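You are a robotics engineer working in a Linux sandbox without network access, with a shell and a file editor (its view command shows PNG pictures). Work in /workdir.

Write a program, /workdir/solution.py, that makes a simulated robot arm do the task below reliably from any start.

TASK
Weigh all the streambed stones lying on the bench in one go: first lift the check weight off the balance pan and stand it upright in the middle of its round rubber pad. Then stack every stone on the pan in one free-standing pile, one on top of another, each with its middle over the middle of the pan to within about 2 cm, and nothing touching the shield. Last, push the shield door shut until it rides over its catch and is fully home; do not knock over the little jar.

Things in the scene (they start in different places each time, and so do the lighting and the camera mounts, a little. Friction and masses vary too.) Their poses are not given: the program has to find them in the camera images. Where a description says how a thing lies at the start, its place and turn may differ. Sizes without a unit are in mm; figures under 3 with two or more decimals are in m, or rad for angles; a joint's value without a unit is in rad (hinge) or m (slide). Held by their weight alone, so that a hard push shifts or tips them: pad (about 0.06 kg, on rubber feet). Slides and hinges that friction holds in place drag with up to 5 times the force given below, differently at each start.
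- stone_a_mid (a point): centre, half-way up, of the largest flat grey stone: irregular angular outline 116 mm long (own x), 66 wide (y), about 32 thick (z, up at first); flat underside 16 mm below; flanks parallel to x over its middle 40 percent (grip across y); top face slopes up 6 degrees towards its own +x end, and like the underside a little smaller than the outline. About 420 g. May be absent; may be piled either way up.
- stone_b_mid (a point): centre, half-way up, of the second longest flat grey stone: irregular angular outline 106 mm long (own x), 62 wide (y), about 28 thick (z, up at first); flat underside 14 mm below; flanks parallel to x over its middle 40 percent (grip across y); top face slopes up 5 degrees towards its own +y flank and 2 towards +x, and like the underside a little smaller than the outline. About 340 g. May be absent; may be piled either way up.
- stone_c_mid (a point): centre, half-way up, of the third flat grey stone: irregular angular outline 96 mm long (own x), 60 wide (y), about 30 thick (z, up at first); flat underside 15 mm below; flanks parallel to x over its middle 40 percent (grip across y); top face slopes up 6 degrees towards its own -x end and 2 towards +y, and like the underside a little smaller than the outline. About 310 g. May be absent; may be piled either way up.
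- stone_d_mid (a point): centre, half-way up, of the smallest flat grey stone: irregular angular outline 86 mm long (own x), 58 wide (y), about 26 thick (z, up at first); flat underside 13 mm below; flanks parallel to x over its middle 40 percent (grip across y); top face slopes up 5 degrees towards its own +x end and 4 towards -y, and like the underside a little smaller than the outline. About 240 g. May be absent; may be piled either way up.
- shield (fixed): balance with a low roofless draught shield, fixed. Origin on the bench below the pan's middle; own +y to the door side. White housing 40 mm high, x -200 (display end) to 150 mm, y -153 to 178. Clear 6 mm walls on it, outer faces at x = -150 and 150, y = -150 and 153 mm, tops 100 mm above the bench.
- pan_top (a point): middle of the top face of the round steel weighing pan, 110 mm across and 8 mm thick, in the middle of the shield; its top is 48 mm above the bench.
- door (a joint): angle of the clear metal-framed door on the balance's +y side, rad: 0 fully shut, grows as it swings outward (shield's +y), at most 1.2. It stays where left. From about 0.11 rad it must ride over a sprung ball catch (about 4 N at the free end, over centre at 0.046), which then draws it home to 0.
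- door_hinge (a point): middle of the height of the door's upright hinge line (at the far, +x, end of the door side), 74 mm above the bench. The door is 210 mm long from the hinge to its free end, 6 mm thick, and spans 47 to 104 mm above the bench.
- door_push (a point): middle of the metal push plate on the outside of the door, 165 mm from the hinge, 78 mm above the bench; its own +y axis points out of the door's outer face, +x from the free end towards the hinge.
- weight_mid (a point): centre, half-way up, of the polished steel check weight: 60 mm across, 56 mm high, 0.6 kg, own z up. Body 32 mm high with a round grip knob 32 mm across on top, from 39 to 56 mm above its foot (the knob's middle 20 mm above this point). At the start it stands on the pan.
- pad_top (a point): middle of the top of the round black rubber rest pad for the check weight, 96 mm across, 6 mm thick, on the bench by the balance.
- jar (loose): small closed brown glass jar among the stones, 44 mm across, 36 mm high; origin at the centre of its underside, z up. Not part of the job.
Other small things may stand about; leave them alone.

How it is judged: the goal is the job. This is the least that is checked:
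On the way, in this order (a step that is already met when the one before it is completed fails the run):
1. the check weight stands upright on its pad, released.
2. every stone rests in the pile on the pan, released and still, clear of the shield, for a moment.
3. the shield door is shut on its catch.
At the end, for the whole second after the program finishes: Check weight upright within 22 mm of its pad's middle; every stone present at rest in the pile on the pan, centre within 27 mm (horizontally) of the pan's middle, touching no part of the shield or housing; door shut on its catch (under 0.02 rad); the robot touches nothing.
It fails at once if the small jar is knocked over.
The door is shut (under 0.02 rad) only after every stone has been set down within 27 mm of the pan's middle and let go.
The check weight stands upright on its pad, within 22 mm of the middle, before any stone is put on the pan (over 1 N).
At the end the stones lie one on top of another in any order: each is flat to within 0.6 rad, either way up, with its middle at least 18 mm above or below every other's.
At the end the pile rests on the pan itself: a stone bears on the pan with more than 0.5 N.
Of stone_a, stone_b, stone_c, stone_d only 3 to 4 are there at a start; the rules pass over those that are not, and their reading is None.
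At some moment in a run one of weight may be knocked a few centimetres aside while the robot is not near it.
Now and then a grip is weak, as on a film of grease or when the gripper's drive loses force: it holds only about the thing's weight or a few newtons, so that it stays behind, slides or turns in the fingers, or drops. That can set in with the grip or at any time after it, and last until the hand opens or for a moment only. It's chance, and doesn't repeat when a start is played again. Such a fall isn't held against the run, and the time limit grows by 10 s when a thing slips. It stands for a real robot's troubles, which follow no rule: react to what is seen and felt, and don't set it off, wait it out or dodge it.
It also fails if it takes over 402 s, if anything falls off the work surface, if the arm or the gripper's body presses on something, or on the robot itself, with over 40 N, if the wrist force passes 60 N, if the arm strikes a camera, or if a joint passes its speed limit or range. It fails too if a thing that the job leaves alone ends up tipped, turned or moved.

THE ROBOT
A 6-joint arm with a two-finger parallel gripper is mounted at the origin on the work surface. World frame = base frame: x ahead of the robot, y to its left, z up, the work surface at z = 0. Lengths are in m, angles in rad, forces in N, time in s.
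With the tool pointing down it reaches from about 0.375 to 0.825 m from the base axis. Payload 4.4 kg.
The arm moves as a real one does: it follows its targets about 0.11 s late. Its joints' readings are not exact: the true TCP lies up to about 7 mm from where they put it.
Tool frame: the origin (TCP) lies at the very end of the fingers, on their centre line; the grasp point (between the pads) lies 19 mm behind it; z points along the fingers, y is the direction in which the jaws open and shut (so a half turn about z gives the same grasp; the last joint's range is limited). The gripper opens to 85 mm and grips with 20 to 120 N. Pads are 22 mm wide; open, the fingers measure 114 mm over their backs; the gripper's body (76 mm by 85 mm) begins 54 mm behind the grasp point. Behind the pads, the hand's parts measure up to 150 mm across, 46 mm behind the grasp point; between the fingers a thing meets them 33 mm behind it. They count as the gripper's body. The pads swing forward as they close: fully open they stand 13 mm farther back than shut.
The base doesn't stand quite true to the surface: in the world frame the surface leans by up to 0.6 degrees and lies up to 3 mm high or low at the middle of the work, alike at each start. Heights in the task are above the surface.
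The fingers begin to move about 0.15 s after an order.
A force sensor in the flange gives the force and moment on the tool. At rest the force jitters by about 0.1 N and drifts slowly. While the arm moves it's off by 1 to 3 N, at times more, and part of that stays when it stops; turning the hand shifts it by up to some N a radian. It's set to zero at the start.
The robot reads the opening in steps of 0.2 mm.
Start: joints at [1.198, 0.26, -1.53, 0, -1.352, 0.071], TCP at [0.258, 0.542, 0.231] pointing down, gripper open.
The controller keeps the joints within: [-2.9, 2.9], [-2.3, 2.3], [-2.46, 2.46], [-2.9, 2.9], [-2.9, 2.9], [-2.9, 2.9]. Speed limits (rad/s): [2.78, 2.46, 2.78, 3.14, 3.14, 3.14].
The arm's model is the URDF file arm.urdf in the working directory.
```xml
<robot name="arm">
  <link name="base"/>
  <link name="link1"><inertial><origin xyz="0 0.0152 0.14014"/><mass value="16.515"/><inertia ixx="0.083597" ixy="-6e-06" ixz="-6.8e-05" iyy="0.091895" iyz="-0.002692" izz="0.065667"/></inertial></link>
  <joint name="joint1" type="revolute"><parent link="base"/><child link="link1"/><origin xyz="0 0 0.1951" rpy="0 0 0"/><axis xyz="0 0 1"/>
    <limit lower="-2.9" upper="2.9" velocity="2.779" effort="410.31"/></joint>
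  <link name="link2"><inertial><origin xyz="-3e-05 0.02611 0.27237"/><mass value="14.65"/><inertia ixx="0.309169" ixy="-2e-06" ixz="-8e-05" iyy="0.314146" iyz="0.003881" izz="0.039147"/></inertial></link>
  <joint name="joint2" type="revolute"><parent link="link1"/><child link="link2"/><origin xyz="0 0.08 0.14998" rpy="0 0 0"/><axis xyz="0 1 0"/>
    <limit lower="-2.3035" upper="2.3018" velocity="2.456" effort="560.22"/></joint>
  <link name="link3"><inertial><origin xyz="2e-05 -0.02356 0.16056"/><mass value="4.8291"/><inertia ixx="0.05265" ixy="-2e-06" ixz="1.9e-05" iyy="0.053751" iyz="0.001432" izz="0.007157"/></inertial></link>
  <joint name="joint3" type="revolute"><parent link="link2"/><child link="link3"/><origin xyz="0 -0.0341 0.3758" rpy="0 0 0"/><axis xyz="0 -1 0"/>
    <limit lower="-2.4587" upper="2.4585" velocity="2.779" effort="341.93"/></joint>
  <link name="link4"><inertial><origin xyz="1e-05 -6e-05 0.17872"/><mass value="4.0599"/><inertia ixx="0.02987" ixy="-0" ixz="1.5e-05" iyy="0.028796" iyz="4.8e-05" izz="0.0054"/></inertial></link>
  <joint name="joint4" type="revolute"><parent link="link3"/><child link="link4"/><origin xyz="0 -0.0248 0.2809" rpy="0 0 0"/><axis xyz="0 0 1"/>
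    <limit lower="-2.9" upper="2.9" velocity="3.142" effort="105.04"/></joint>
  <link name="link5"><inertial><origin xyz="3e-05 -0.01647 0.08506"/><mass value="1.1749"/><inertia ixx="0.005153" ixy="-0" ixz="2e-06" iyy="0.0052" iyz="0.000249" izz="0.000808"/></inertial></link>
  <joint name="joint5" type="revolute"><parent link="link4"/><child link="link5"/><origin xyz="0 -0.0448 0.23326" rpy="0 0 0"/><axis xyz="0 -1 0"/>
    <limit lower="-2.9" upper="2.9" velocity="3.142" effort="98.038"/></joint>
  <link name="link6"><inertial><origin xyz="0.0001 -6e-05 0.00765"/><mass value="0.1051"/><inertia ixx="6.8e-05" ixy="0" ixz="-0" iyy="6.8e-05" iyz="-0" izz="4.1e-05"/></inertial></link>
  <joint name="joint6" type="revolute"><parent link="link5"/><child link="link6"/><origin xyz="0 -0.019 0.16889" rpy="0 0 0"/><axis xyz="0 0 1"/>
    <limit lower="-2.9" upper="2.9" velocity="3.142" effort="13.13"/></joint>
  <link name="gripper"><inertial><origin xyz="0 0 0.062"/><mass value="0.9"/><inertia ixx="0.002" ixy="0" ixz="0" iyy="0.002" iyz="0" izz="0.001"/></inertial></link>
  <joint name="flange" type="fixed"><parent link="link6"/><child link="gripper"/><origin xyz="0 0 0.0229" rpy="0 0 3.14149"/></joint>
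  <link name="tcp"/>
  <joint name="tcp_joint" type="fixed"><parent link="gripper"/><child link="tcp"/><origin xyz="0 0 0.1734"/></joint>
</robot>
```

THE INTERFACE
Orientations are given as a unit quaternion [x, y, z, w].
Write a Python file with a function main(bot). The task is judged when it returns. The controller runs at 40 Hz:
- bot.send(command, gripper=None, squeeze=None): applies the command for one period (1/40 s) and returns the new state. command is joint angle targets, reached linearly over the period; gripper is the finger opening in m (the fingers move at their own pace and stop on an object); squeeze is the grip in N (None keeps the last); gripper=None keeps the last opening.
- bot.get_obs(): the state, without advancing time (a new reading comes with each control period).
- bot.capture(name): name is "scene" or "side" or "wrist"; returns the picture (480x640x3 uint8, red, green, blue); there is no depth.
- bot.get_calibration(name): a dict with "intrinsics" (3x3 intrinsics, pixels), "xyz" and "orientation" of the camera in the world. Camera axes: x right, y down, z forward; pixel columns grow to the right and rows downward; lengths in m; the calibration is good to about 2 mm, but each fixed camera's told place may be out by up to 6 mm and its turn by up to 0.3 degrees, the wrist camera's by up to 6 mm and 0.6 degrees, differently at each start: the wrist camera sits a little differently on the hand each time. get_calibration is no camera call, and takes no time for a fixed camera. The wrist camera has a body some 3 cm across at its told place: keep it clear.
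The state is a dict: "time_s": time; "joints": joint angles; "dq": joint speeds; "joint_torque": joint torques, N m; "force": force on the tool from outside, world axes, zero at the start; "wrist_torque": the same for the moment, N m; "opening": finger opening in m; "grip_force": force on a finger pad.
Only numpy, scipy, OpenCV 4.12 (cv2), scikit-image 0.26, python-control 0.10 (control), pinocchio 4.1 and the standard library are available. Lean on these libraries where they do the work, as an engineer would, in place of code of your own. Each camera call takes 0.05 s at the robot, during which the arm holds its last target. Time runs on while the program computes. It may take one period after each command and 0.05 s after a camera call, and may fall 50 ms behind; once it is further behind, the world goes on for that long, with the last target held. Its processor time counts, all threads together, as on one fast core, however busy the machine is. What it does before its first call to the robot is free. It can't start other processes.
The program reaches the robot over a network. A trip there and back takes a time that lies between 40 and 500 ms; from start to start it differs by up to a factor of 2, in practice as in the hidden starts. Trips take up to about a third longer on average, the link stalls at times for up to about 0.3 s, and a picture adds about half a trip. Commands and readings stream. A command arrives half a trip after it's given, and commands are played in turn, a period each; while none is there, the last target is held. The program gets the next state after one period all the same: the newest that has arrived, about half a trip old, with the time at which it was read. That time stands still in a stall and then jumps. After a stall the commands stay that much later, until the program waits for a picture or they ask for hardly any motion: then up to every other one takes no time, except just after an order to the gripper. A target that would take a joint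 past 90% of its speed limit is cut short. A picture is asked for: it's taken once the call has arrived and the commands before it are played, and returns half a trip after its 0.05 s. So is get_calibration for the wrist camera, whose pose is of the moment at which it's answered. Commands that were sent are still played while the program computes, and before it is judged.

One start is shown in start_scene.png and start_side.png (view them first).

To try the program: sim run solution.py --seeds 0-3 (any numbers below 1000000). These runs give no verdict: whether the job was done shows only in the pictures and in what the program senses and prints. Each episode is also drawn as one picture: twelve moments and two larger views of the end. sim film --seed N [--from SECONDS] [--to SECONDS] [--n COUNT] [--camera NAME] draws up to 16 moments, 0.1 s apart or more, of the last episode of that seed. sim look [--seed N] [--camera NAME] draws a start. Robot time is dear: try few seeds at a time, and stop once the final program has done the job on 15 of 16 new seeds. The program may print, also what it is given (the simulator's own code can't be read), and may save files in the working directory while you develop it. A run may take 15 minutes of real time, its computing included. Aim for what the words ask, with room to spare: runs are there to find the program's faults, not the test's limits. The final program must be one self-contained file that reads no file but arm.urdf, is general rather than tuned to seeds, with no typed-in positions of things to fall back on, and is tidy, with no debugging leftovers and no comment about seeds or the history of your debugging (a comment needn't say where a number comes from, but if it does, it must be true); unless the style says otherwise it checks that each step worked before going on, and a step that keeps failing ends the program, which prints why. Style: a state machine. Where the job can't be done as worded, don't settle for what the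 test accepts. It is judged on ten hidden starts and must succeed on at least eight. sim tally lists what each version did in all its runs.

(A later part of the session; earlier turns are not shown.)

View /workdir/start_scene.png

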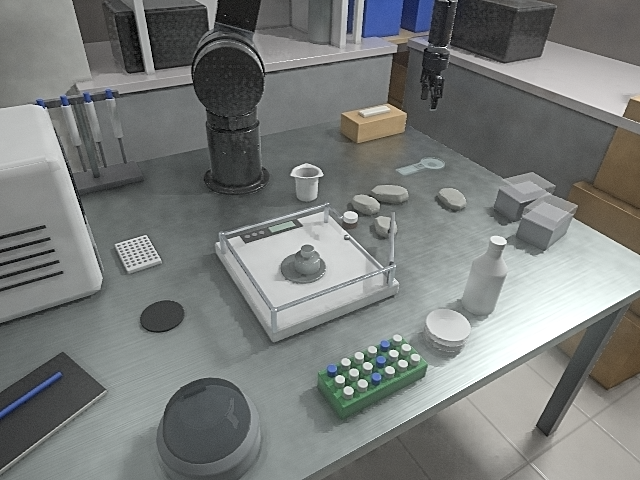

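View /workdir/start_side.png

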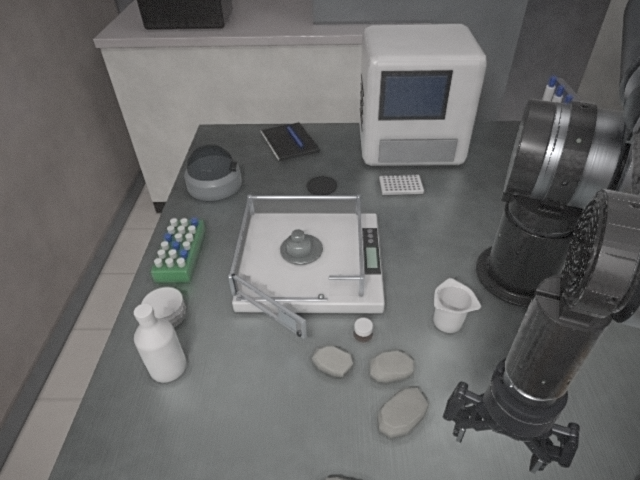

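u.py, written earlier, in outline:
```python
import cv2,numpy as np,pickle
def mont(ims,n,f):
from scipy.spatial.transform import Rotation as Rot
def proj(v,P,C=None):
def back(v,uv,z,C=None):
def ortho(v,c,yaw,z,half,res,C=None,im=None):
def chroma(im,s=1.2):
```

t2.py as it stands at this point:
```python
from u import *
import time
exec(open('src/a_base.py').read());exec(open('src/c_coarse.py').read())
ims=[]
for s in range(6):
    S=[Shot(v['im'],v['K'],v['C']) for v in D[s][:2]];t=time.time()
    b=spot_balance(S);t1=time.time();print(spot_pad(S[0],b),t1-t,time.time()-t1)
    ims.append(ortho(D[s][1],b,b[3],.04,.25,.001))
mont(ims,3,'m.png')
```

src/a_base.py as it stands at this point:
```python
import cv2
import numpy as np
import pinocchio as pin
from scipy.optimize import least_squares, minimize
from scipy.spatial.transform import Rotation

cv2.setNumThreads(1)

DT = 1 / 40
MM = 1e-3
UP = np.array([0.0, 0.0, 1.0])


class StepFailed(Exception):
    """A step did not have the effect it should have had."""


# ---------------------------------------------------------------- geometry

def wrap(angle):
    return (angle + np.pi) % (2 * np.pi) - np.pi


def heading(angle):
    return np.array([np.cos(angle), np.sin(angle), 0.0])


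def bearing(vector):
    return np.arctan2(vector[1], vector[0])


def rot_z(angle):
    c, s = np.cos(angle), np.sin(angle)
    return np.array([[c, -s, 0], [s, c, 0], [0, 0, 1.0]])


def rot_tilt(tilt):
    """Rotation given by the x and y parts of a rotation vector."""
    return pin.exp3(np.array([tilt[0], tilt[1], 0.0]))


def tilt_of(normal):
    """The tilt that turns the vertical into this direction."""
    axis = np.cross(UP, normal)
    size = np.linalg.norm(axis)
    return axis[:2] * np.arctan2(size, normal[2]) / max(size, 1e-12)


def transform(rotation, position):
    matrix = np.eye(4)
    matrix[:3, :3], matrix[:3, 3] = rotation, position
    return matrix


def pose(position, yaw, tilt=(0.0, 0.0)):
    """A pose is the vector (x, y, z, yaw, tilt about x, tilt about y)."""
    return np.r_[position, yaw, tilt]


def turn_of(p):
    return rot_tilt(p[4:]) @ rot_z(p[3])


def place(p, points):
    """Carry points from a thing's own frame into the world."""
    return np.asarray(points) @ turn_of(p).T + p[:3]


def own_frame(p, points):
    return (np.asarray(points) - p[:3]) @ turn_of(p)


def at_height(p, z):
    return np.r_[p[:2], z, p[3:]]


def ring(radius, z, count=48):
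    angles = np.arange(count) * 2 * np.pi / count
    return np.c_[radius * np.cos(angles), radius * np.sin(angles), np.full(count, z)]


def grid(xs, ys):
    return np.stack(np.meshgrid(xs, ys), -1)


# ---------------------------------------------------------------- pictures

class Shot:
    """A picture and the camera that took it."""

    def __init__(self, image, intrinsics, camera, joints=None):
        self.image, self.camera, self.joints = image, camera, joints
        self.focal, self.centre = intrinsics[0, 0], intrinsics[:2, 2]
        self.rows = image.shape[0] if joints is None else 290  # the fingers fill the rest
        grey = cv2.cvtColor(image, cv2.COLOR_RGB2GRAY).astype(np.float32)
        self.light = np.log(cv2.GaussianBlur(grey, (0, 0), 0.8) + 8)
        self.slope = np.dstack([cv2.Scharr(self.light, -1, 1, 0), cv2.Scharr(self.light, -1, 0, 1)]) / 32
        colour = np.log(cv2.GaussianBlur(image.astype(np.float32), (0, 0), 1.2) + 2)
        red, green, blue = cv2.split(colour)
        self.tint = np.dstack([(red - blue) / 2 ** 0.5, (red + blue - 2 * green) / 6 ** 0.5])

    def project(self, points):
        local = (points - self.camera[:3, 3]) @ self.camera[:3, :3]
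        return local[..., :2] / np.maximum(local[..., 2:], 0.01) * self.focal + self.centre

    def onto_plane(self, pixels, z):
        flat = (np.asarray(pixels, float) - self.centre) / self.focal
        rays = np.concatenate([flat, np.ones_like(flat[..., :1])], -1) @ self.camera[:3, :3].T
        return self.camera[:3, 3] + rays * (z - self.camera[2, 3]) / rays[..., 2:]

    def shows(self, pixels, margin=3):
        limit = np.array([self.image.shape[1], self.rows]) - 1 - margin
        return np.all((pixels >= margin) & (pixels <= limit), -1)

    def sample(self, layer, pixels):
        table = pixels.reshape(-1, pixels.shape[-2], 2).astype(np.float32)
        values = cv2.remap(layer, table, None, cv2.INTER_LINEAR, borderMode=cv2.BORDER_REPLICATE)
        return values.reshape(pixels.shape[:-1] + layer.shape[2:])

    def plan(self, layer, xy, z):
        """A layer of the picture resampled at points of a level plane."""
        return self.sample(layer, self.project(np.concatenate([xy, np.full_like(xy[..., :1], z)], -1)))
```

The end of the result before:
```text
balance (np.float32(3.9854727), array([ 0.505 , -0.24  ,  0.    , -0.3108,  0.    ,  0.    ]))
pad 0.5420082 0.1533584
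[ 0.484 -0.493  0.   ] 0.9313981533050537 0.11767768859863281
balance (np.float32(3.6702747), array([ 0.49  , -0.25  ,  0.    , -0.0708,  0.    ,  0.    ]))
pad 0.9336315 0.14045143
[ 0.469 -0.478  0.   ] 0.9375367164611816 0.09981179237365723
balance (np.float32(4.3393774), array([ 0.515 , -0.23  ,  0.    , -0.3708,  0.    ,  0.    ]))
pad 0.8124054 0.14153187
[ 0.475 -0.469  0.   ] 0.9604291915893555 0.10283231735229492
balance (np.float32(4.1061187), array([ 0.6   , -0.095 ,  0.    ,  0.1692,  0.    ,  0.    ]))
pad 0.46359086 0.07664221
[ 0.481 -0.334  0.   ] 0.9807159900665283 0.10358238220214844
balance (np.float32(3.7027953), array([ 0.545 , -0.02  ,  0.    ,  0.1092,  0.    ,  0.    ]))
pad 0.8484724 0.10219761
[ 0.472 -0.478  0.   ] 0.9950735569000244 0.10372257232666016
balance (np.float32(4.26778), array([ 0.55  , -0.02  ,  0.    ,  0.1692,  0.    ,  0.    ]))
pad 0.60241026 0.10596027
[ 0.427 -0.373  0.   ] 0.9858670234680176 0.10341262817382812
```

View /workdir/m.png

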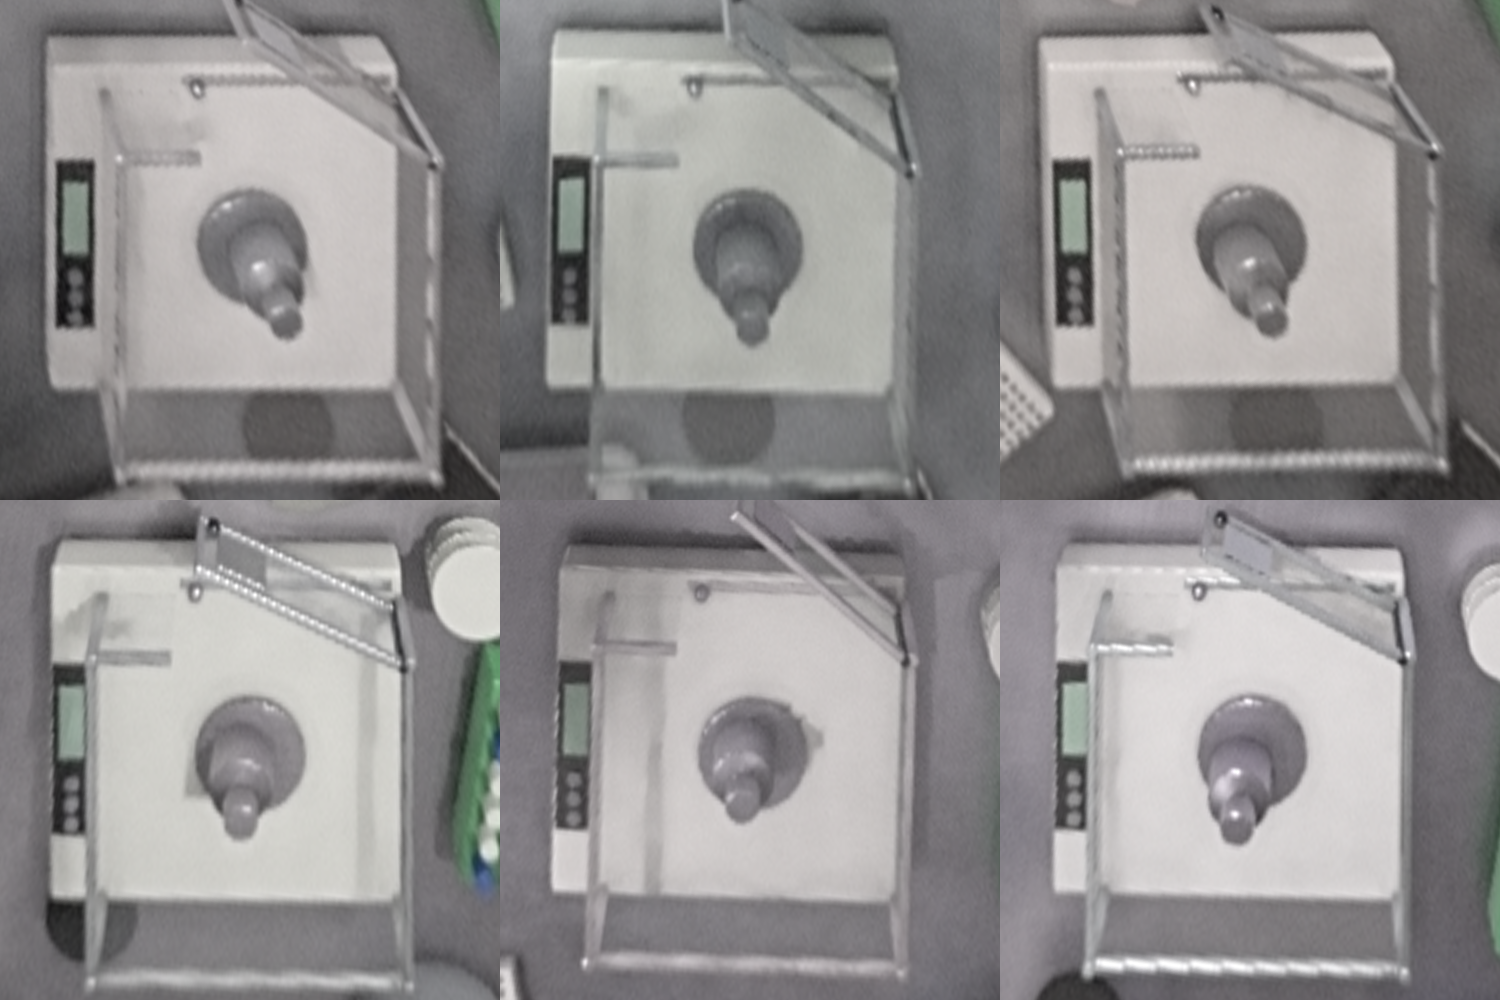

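```bash
cd /workdir; cat > p2.py <<'E'
import pickle
exec(open('src/a_base.py').read());exec(open('src/c_coarse.py').read())
m=pin.buildModelFromUrdf('arm.urdf');d=m.createData();F=m.getFrameId('tcp');DOWN=np.diag([1,-1,-1.])
def fk(q):
    pin.framesForwardKinematics(m,d,np.array(q));return d.oMf[F].homogeneous.copy()
def ik(p,q):
    R=turn_of(p)@DOWN
    for i in range(30):
        T=fk(q);e=np.r_[p[:3]-T[:3,3],pin.log3(R@T[:3,:3].T)]
        if np.abs(e).max()<1e-6:break
        q=q+np.linalg.solve(pin.computeFrameJacobian(m,d,q,F,pin.LOCAL_WORLD_ALIGNED),e)
    return q
def main(bot):
    S=dict(q=np.array(bot.get_obs()['joints']));T=fk(S['q']);S['p']=pose(T[:3,3],bearing(T[:,0]));out=[];log=[]
    def send(p=None,**k):
        if p is not None:S['p']=p;S['q']=ik(p,S['q'])
        o=bot.send(S['q'],**k);log.append(dict(o,qc=S['q'],p=S['p'],T=fk(o['joints'])));return o
    def snap(n):
        im=bot.capture(n);c=bot.get_calibration(n);C=transform(Rotation.from_quat(c['orientation']).as_matrix(),c['xyz']);o=send()
        out.append(dict(name=n,im=im,K=c['intrinsics'],C=C,q=o['joints'],qc=S['q'],T=fk(o['joints'])));return Shot(im,c['intrinsics'],C)
    def move(v,wait=30):
        cur=S['p'];n=int(40*max(.9,np.linalg.norm(v[:3]-cur[:3])/.2,abs(v[3]-cur[3])/1.1,np.abs(v[4:]-cur[4:]).max()/.4))
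        for s in np.linspace(0,1,n+1)[1:]:send(cur+(v-cur)*s**3*(10-15*s+6*s*s))
        for i in range(wait):send()
    sh=[snap('scene'),snap('side')];snap('wrist');M=np.linalg.inv(out[-1]['T'])@out[-1]['C']
    b=spot_balance(sh);pad=spot_pad(sh[0],b)
    def view(t,yaw,dist,tilt=(0,0),px=(320,160)):
        p=pose([0,0,0],yaw,tilt);r=np.r_[(np.array(px)-[318,246])/452,1];r/=np.linalg.norm(r)
        p[:3]=t-turn_of(p)@DOWN@(M[:3,3]+M[:3,:3]@r*dist);move(p);snap('wrist')
    pan=b[:3]+[0,0,.048];y=b[3]
    move(pose([.5,.2,.3],0),0)
    view(place(b,[.03,.12,.05]),y+1.57,.42)
    view(place(b,[-.05,0,.05]),y+2.2,.42)
    view(pan,y+2.2,.28)
    view(pan,y,.28,(.35,0))
    view(pan,y,.28,(-.35,0))
    view(pan,y,.28)
    view(pan,y-2.2,.28)
    view(place(b,[-.05,0,.05]),y-2.2,.42)
    view(place(b,[0,0,.05]),y,.42)
    view(pad,0,.40)
    move(pose(place(b,[0,0,.25]),y),0)
    send(gripper=0.0,squeeze=40)
    t=place(b,[-.02,.095,.056]);move(pose(t+[0,0,.1],y),0);move(pose(t,y),40);f0=np.mean([l['force'] for l in log[-10:]],0);n0=len(log)
    for i in range(400):
        o=send(S['p']-[0,0,.003*DT,0,0,0])
        if o['force'][2]-f0[2]>5:break
    for i in range(50):send()
    move(pose(t+[0,0,.1],y),0);send(gripper=.085)
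    for i in range(50):send()
    key=int(out[0]['C'][0,3]*1e5);pickle.dump(dict(shots=out,log=log,b=b,pad=pad,n0=n0,M=M),open(f'data/c{key}.pkl','wb'));print(key)
E
sim run p2.py --seeds 0-3; cd data;  mv c129862.pkl c0.pkl; mv c130166.pkl c1.pkl; mv c131802.pkl c2.pkl; mv c131724.pkl c3.pkl; python -c "import matplotlib"
```

```text
seed 0: stopped at 34.58 s: the arm or the gripper's body pressed on something with over 40 N (arm upper on shield_c2) (34.58 s, 1.04 s of it while the program computed)
  peaks (forces smoothed over 0.04 s; joint_speed as a share of its limit): {'wrist_N': 20.91, 'joint_speed': 0.97}
  printed:
    balance (np.float32(3.9854727), array([ 0.505     , -0.24      ,  0.        , -0.31079633,  0.        ,
            0.        ]))
    pad 0.5420082 0.1533584
seed 1: stopped at 38.90 s: the arm or the gripper's body pressed on something with over 40 N (38.9 s, 1.02 s of it while the program computed)
  peaks (forces smoothed over 0.04 s; joint_speed as a share of its limit): {'wrist_N': 58.67, 'joint_speed': 1.01}
  printed:
    balance (np.float32(3.6702747), array([ 0.49      , -0.25      ,  0.        , -0.07079633,  0.        ,
            0.        ]))
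    pad 0.9336315 0.14045143
seed 2: stopped at 32.62 s: the arm or the gripper's body pressed on something with over 40 N (32.62 s, 1.07 s of it while the program computed)
  peaks (forces smoothed over 0.04 s; joint_speed as a share of its limit): {'wrist_N': 101.73, 'joint_speed': 1.0}
  printed:
    balance (np.float32(4.3393774), array([ 0.515     , -0.23      ,  0.        , -0.37079633,  0.        ,
            0.        ]))
    pad 0.8124054 0.14153187
seed 3: stopped at 34.51 s: the arm or the gripper's body pressed on something with over 40 N (34.51 s, 1.02 s of it while the program computed)
  peaks (forces smoothed over 0.04 s; joint_speed as a share of its limit): {'wrist_N': 61.41, 'joint_speed': 0.93}
  printed:
    balance (np.float32(4.1061187), array([ 0.6       , -0.095     ,  0.        ,  0.16920367,  0.        ,
            0.        ]))
    pad 0.46359086 0.07664221
seed 0 drawn, picture: /workdir/pics/film_12_0.png
seed 1 drawn, picture: /workdir/pics/film_12_1.png
seed 2 drawn, picture: /workdir/pics/film_12_2.png
seed 3 drawn, picture: /workdir/pics/film_12_3.png
4 run
mv: cannot stat 'c129862.pkl': No such file or directory
mv: cannot stat 'c130166.pkl': No such file or directory
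mv: cannot stat 'c131802.pkl': No such file or directory
mv: cannot stat 'c131724.pkl': No such file or directory
```

View /workdir/pics/film_12_3.png

```bash
cd /workdir; cat > fake.py <<'E'
from u import *
import sys
ns={};exec(open(sys.argv[1]).read(),ns)
class B:
    q=D[3][0]['q'];t=0
    def get_obs(s):return dict(joints=s.q,force=np.zeros(3))
    def send(s,q,**k):
        s.t+=1;v=np.abs(q-s.q).max()*40;s.q=q
        if v>2.2 or np.abs(q).max()>2.9:print(s.t/40,q,ns['fk'](q)[:3,3],v);sys.exit()
        return s.get_obs()
    def capture(s,n):print(n,s.t/40,s.q,ns['fk'](s.q)[:3,3]);return D[3][['scene','side','wrist'].index(n)]['im']
    def get_calibration(s,n):
        v=D[3][['scene','side','wrist'].index(n)];C=v['C'] if n!='wrist' else ns['fk'](s.q)@np.linalg.inv(v['T'])@v['C']
        return dict(intrinsics=v['K'],xyz=C[:3,3],orientation=Rot.from_matrix(C[:3,:3]).as_quat())
ns['main'](B())
E
python fake.py p2.py
```

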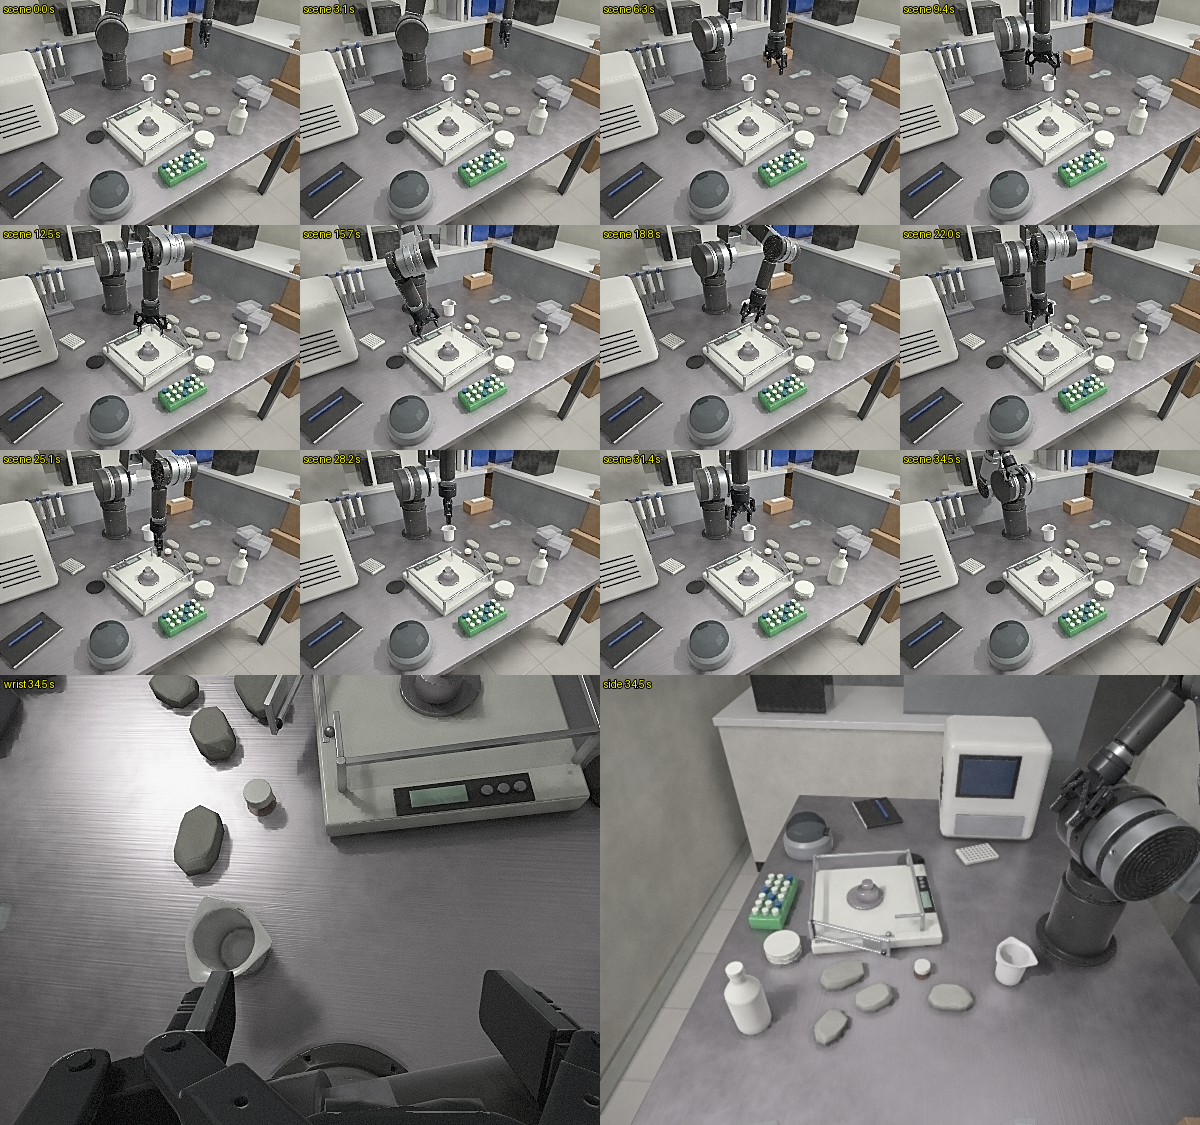

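```text
scene 0.0 [ 1.1982  0.2605 -1.5304  0.0001 -1.3517  0.0713] [0.2575 0.5416 0.2307]
side 0.025 [ 1.1982  0.2605 -1.5304  0.0001 -1.3517  0.0713] [0.2575 0.5416 0.2307]
wrist 0.05 [ 1.1982  0.2605 -1.5304  0.0001 -1.3517  0.0713] [0.2575 0.5416 0.2307]
balance (np.float32(4.1061187), array([ 0.6   , -0.095 ,  0.    ,  0.1692,  0.    ,  0.    ]))
pad 0.46359086 0.07664221
2.775 [ 0.3378  0.1135 -1.5467  0.     -1.4814 -0.1579] [0.5375 0.1435 0.3074] 2.2459640569906187
```

```bash
cd /workdir; sed -i 's/v>2.2/v>2.7/' fake.py; python fake.py p2.py
```

```text
scene 0.0 [ 1.1982  0.2605 -1.5304  0.0001 -1.3517  0.0713] [0.2575 0.5416 0.2307]
side 0.025 [ 1.1982  0.2605 -1.5304  0.0001 -1.3517  0.0713] [0.2575 0.5416 0.2307]
wrist 0.05 [ 1.1982  0.2605 -1.5304  0.0001 -1.3517  0.0713] [0.2575 0.5416 0.2307]
balance (np.float32(4.1061187), array([ 0.6   , -0.095 ,  0.    ,  0.1692,  0.    ,  0.    ]))
pad 0.46359086 0.07664221
wrist 4.5 [ 0.0706  0.3136 -1.2795 -0.     -1.5485 -1.6685] [0.6314 0.0019 0.3259]
wrist 6.175 [-0.1173  0.2131 -1.3991 -0.     -1.5294 -2.4864] [ 0.5841 -0.1118  0.3259]
wrist 7.85 [-0.1078  0.4294 -1.4111  0.     -1.3011 -2.4769] [ 0.6436 -0.1126  0.1846]
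wrist 10.625 [-0.4159  0.4037 -1.4848  0.3235 -1.4083 -0.6628] [ 0.5601 -0.1652  0.1677]
wrist 13.125 [ 0.1639  0.2166 -1.7645 -0.3656 -1.2414  0.1284] [ 0.5601 -0.0716  0.1848]
wrist 14.8 [-0.1363  0.2231 -1.6678  0.     -1.2507 -0.3054] [ 0.5601 -0.1199  0.1846]
wrist 17.575 [-0.0089  0.3057 -1.5687 -0.     -1.2672  2.022 ] [ 0.6033 -0.0481  0.1846]
wrist 19.25 [-0.0479  0.1005 -1.5245  0.     -1.5165  1.983 ] [ 0.5484 -0.069   0.3259]
wrist 22.025 [-0.1283  0.1878 -1.4281  0.     -1.5257 -0.2974] [ 0.5735 -0.1171  0.3259]
24.15 [ 0.0781 -1.3314 -2.8688  0.     -1.6042  0.0335] [ 0.1517 -0.031   0.0862] 2.83175472226854
```

```bash
cd /workdir; sed -i 's/return np.r_\[position, yaw, tilt\]/return np.r_[position, yaw, tilt].astype(float)/' src/a_base.py; sed -i "s/1.1,np.abs/1.0,np.abs/" p2.py; python fake.py p2.py | tail -3 && sim run p2.py --seeds 0-3; cd data;  mv c129862.pkl c0.pkl; mv c130166.pkl c1.pkl; mv c131802.pkl c2.pkl; mv c131724.pkl c3.pkl; ls
```

```text
wrist 22.775 [-0.1283  0.1878 -1.4281  0.     -1.5257 -0.2974] [ 0.5735 -0.1171  0.3259]
wrist 24.9 [-0.5888  0.1692 -1.586  -0.     -1.3863 -0.5887] [ 0.4492 -0.3514  0.256 ]
131724
seed 0: ran (47.43 s, 1.06 s of it while the program computed)
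  peaks (forces smoothed over 0.04 s; joint_speed as a share of its limit): {'wrist_N': 20.4, 'joint_speed': 0.62}
  printed:
    balance (np.float32(3.9854727), array([ 0.505     , -0.24      ,  0.        , -0.31079633,  0.        ,
            0.        ]))
    pad 0.5420082 0.1533584
    129862
seed 1: ran (48.72 s, 1.02 s of it while the program computed)
  peaks (forces smoothed over 0.04 s; joint_speed as a share of its limit): {'wrist_N': 42.54, 'joint_speed': 0.71}
  printed:
    balance (np.float32(3.6702747), array([ 0.49      , -0.25      ,  0.        , -0.07079633,  0.        ,
            0.        ]))
    pad 0.9336315 0.14045143
    130166
seed 2: ran (48.53 s, 1.04 s of it while the program computed)
  peaks (forces smoothed over 0.04 s; joint_speed as a share of its limit): {'wrist_N': 19.95, 'joint_speed': 0.62}
  printed:
    balance (np.float32(4.3393774), array([ 0.515     , -0.23      ,  0.        , -0.37079633,  0.        ,
            0.        ]))
    pad 0.8124054 0.14153187
    131802
seed 3: ran (50.51 s, 1.01 s of it while the program computed)
  peaks (forces smoothed over 0.04 s; joint_speed as a share of its limit): {'wrist_N': 18.33, 'joint_speed': 0.73}
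  printed:
    balance (np.float32(4.1061187), array([ 0.6       , -0.095     ,  0.        ,  0.16920367,  0.        ,
            0.        ]))
    pad 0.46359086 0.07664221
    131724
seed 0 drawn, picture: /workdir/pics/film_16_0.png
seed 1 drawn, picture: /workdir/pics/film_16_1.png
seed 2 drawn, picture: /workdir/pics/film_16_2.png
seed 3 drawn, picture: /workdir/pics/film_16_3.png
4 run
c0.pkl
c1.pkl
c2.pkl
c3.pkl
s0.pkl
s1.pkl
s2.pkl
s3.pkl
s4.pkl
s5.pkl
```

```bash
cd /workdir; cat >> u.py <<'E'
Cc=[pickle.load(open(f'data/c{i}.pkl','rb')) for i in range(4)]
E
python -c "
from u import *
for s in (0,1):
  c=Cc[s];L=c['log'];print('touch',s)
  f0=np.mean([l['force'] for l in L[c['n0']-10:c['n0']]],0)
  k=[i for i in range(c['n0'],len(L)) if L[i]['force'][2]-f0[2]>2][0]
  for l in L[k-12:k+50:2]:print(round(l['time_s'],2),round(l['p'][2]*1e3,2),(l['T'][:3,3]-np.r_[l['p'][:2],0])*1e3,(l['force']-f0).round(1))
L=Cc[0]['log'];print('settle')
ends=[i for i in range(1,len(L)-30) if (L[i]['p']==L[i+1]['p']).all() and (L[i]['p']!=L[i-1]['p']).any()]
for e in ends[:11]:print(np.array([np.linalg.norm(l['T'][:3,3]-l['p'][:3])*1e3 for l in L[e:e+32:2]]).round(1), (L[e+30]['T'][:3,3]-L[e]['p'][:3])*1e3)
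print([ (round(l['opening']*1e3),round(l['grip_force'])) for l in L[Cc[0]['n0']-130:Cc[0]['n0']-70:2]])
print([ (round(l['opening']*1e3),round(l['grip_force'])) for l in L[-52::2]])
print(np.array([l['force'][2] for l in L[:Cc[0]['n0']:8]]).round(1))
mont([v['im'] for v in Cc[1]['shots'][3:]]+[Cc[0]['shots'][8]['im'],Cc[2]['shots'][8]['im']],3,'m.png')
"
```

View /workdir/m.png

```text
touch 0
42.2 37.93 [ 0.0338 -0.1177 38.7997] [ 0.5  0.6 -0.4]
42.26 37.78 [ 0.0701 -0.1235 38.648 ] [ 0.7  0.4 -0.1]
42.31 37.63 [ 0.1026 -0.1313 38.5193] [ 0.9  0.2 -0.2]
42.35 37.48 [ 0.1284 -0.1361 38.4107] [ 0.7 -0.  -0.2]
42.4 37.33 [ 0.1589 -0.1439 38.2812] [0.5 0.2 0. ]
42.45 37.18 [ 0.1912 -0.1481 38.1518] [ 0.7 -0.1 -0.2]
42.49 37.03 [ 0.2102 -0.1528 38.0457] [0.3 0.5 2.2]
42.54 36.95 [ 0.2105 -0.1541 37.9913] [-0.4  1.6 11.7]
42.6 36.95 [ 0.2086 -0.1523 37.9747] [-0.6  1.3 15.2]
42.65 36.95 [ 0.2086 -0.1537 37.9764] [-0.7  1.3 15.3]
42.7 36.95 [ 0.2079 -0.1552 37.9754] [-0.4  1.6 15.4]
42.75 36.95 [ 0.2107 -0.154  37.9744] [-1.2  1.9 15.1]
42.81 36.95 [ 0.2474 -0.1604 37.9622] [-5.9  3.2 19. ]
42.85 36.95 [ 0.2481 -0.1617 37.9632] [-6.   2.8 19.1]
42.9 36.95 [ 0.2486 -0.1592 37.9622] [-6.   3.2 19.1]
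42.95 36.95 [ 0.2457 -0.1612 37.961 ] [-5.9  3.1 19.7]
43.01 36.95 [ 0.2475 -0.1603 37.9626] [-6.5  3.1 19.2]
43.06 36.95 [ 0.2471 -0.1604 37.9622] [-6.  3. 19.]
43.1 36.95 [ 0.2476 -0.1613 37.9625] [-5.9  2.6 19.1]
43.14 36.95 [ 0.2459 -0.1603 37.9606] [-6.   3.5 19.2]
43.19 36.95 [ 0.2477 -0.1601 37.962 ] [-6.   3.2 19.1]
43.25 36.95 [ 0.2468 -0.1616 37.9614] [-6.1  2.9 19. ]
43.3 36.95 [ 0.2485 -0.1606 37.9627] [-6.   2.8 19.4]
43.35 36.95 [ 0.2482 -0.1605 37.963 ] [-6.1  3.  19.2]
43.41 36.95 [ 0.2457 -0.1606 37.9607] [-6.3  3.4 18.8]
43.44 36.95 [ 0.2491 -0.16   37.9629] [-5.9  3.  19. ]
43.5 36.95 [ 0.2473 -0.1599 37.9619] [-5.7  3.  19.1]
43.56 36.95 [ 0.2468 -0.1595 37.9614] [-5.9  3.3 19.4]
43.6 36.95 [ 0.2473 -0.1608 37.9623] [-6.4  3.  19.3]
43.65 36.95 [ 0.2478 -0.1598 37.9626] [-6.3  3.3 19. ]
43.7 36.95 [ 0.2458 -0.1602 37.9614] [-6.2  3.2 19.2]
touch 1
43.46 37.63 [-0.513   0.0552 38.5567] [-0.4  0.4 -0. ]
43.5 37.48 [-0.5546  0.0664 38.4022] [ 0.3  0.1 -0.1]
43.57 37.33 [-0.5032  0.0534 38.227 ] [ 0.1  0.  -0.4]
43.62 37.18 [-0.4735  0.0461 38.0955] [0.3 0.3 0. ]
43.64 37.03 [-0.4559  0.0428 38.0325] [ 0.4  0.3 -0.3]
43.7 36.88 [-0.4172  0.0335 37.8836] [ 0.3 -0.  -0.4]
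43.76 36.73 [-0.3946  0.0298 37.7572] [-0.8  1.   5. ]
43.81 36.73 [-0.3939  0.0251 37.7118] [-1.2  1.7 14.3]
43.86 36.73 [-0.3879  0.0241 37.7021] [-2.   1.9 17.2]
43.92 36.73 [-0.3804  0.021  37.7006] [-2.9  2.1 18. ]
43.95 36.73 [-0.3774  0.0195 37.6984] [-3.4  2.  18.3]
44.01 36.73 [-0.3697  0.0181 37.6956] [-4.8  2.3 19.3]
44.04 36.73 [-0.3649  0.0156 37.6936] [-5.9  3.1 19.7]
44.11 36.73 [-0.3583  0.0147 37.6906] [-6.7  3.2 20.6]
44.16 36.73 [-0.3572  0.0107 37.6575] [-7.4  3.2 29.1]
44.22 36.73 [-0.3592  0.0034 37.6155] [-7.7  3.9 40.4]
44.27 36.73 [-0.3605  0.0048 37.6112] [-8.1  4.2 41.3]
44.31 36.73 [-0.3604  0.0045 37.612 ] [-7.7  4.2 41.3]
44.36 36.73 [-0.3584  0.004  37.613 ] [-7.8  4.  41.4]
44.41 36.73 [-0.3604  0.005  37.6108] [-7.7  3.9 41. ]
44.46 36.73 [-0.3607  0.0053 37.6113] [-7.8  4.2 40.9]
44.52 36.73 [-0.36    0.0041 37.6114] [-7.8  4.2 41.4]
44.56 36.73 [-0.3602  0.0045 37.6116] [-7.8  4.  41.6]
44.6 36.73 [-0.3594  0.0033 37.6127] [-7.7  4.5 41.1]
44.66 36.73 [-0.3606  0.0046 37.6106] [-7.9  4.3 41.2]
44.71 36.73 [-0.3602  0.0042 37.6115] [-7.8  4.2 41. ]
44.76 36.73 [-0.3625  0.0047 37.6099] [-7.7  4.4 41.2]
44.82 36.73 [-0.3602  0.0044 37.6111] [-7.9  3.7 41. ]
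44.86 36.73 [-0.3593  0.0048 37.6113] [-7.8  3.9 41.1]
44.92 36.73 [-0.3602  0.0042 37.6113] [-7.9  4.1 41.1]
44.95 36.73 [-0.3605  0.0047 37.6108] [-7.8  4.2 41. ]
settle
[9.6 4.8 2.5 1.  0.5 0.4 0.4 0.4 0.4 0.4 0.4 0.4 0.4 0.5 0.5 0.5] [-0.219  -0.0449 -0.3913]
[24.6 16.6 10.9  8.1  6.7  6.4  5.9  5.5  5.   4.   3.3  2.6  2.   1.6  1.   0.7] [0.0979 0.159  0.655 ]
[24.  12.9  8.2 10.8 12.1 11.6  9.8  7.6  3.9  2.   1.5  2.4  2.9  2.9  2.9  2.9] [ 0.666  -0.0332  2.8621]
[6.2 5.8 5.2 4.2 3.5 2.8 2.2 1.7 1.3 1.1 0.9 0.8 0.7 0.7 0.6 0.6] [ 0.1639 -0.4962  0.265 ]
[3.6 2.2 1.9 2.1 1.9 1.6 1.3 1.2 1.1 1.1 1.1 1.1 1.1 1.1 1.1 1.1] [0.1701 0.3522 1.0698]
[5.3 1.5 2.8 5.  5.7 5.4 4.8 4.2 3.6 2.5 1.8 1.3 0.9 0.6 0.5 0.4] [-0.0334 -0.2091  0.3487]
[1.3 1.  0.9 0.9 0.8 0.8 0.7 0.6 0.5 0.4 0.4 0.3 0.2 0.2 0.1 0.1] [0.055  0.1231 0.0125]
[99.5 77.5 62.8 42.6 29.6 18.5  7.   3.3  4.5  4.4  3.2  2.   0.7  0.7  1.4  1.8] [ 0.057   0.1234 -1.7531]
[4.3 3.3 2.4 1.9 1.5 1.2 1.  1.  1.  1.  1.  1.  0.4 0.4 0.4 0.4] [-0.2823  0.2292 -0.0249]
[56.8 44.  28.1 15.7  9.   6.7  6.   4.9  4.   2.4  1.2  1.   1.8  2.3  2.5  2.5] [0.1658 0.5541 2.4211]
[20.  12.5  9.7  9.4 12.2 18.3 27.1 38.  49.9 61.5 69.7 73.6 78.9 74.9 69.8 62.1] [  4.6051  46.4395 -46.3857]
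[(85, 0), (85, 0), (85, 0), (85, 0), (85, 0), (85, 0), (85, 0), (85, 0), (85, 0), (85, 0), (85, 0), (85, 0), (85, 0), (85, 0), (85, 0), (83, 0), (78, 0), (72, 0), (64, 0), (55, 0), (50, 0), (41, 0), (34, 0), (26, 0), (18, 0), (10, 0), (3, 0), (0, 0), (0, 0), (0, 0)]
[(0, 0), (0, 0), (0, 0), (0, 0), (0, 0), (0, 0), (0, 0), (0, 0), (0, 0), (5, 0), (12, 0), (21, 0), (28, 0), (35, 0), (38, 0), (48, 0), (58, 0), (65, 0), (71, 0), (79, 0), (84, 0), (85, 0), (85, 0), (85, 0), (85, 0), (85, 0)]
[ 0.  -0.2  0.3 -0.8 -0.1  0.4 -0.7 -1.3 -0.1 -1.4  0.5 -0.9 -0.2  0.2 -0.3 -1.1 -1.3  0.6  1.3  0.9  0.1 -0.3 -0.2 -0.5 -0.3 -0.2 -0.8  0.1  0.  -0.7 -0.5
 -0.4  0.1  0.1  0.4  0.9 -0.1 -0.5 -0.3 -0.2 -1.  -0.6 -0.7 -1.1 -0.4 -0.1  1.   2.1  2.   0.5  0.4  0.8  0.7  0.3  0.   0.3  0.1 -0.1 -0.2 -0.5 -0.2 -0.1
  0.1 -0.4  0.6  0.5 -0.   0.2 -0.4  0.1  0.9 -0.5 -0.7  0.6 -0.4 -0.3  0.  -0.1  0.1 -0.1 -0.3  0.7 -0.4  0.2  0.1  0.6 -0.9 -0.2 -0.1 -0.5 -0.2 -0.4 -0.5
 -0.3 -0.3 -1.8 -1.1  0.  -0.8  0.2  0.5  0.5  0.1 -0.  -0.4 -0.7  0.1 -0.8  0.1  0.4 -0.5 -0.3  0.3  0.4 -0.  -0.2 -0.5 -0.2  0.   0.6 -0.8  0.1 -0.5 -1.3
 -0.8 -0.4 -0.  -0.3  0.5  1.  -0.3 -0.8 -0.2 -0.2  0.5  1.5 -0.2 -1.6  0.4  1.3  0.5 -0.1 -0.4  0.2 -0.  -0.2  0. ]
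```

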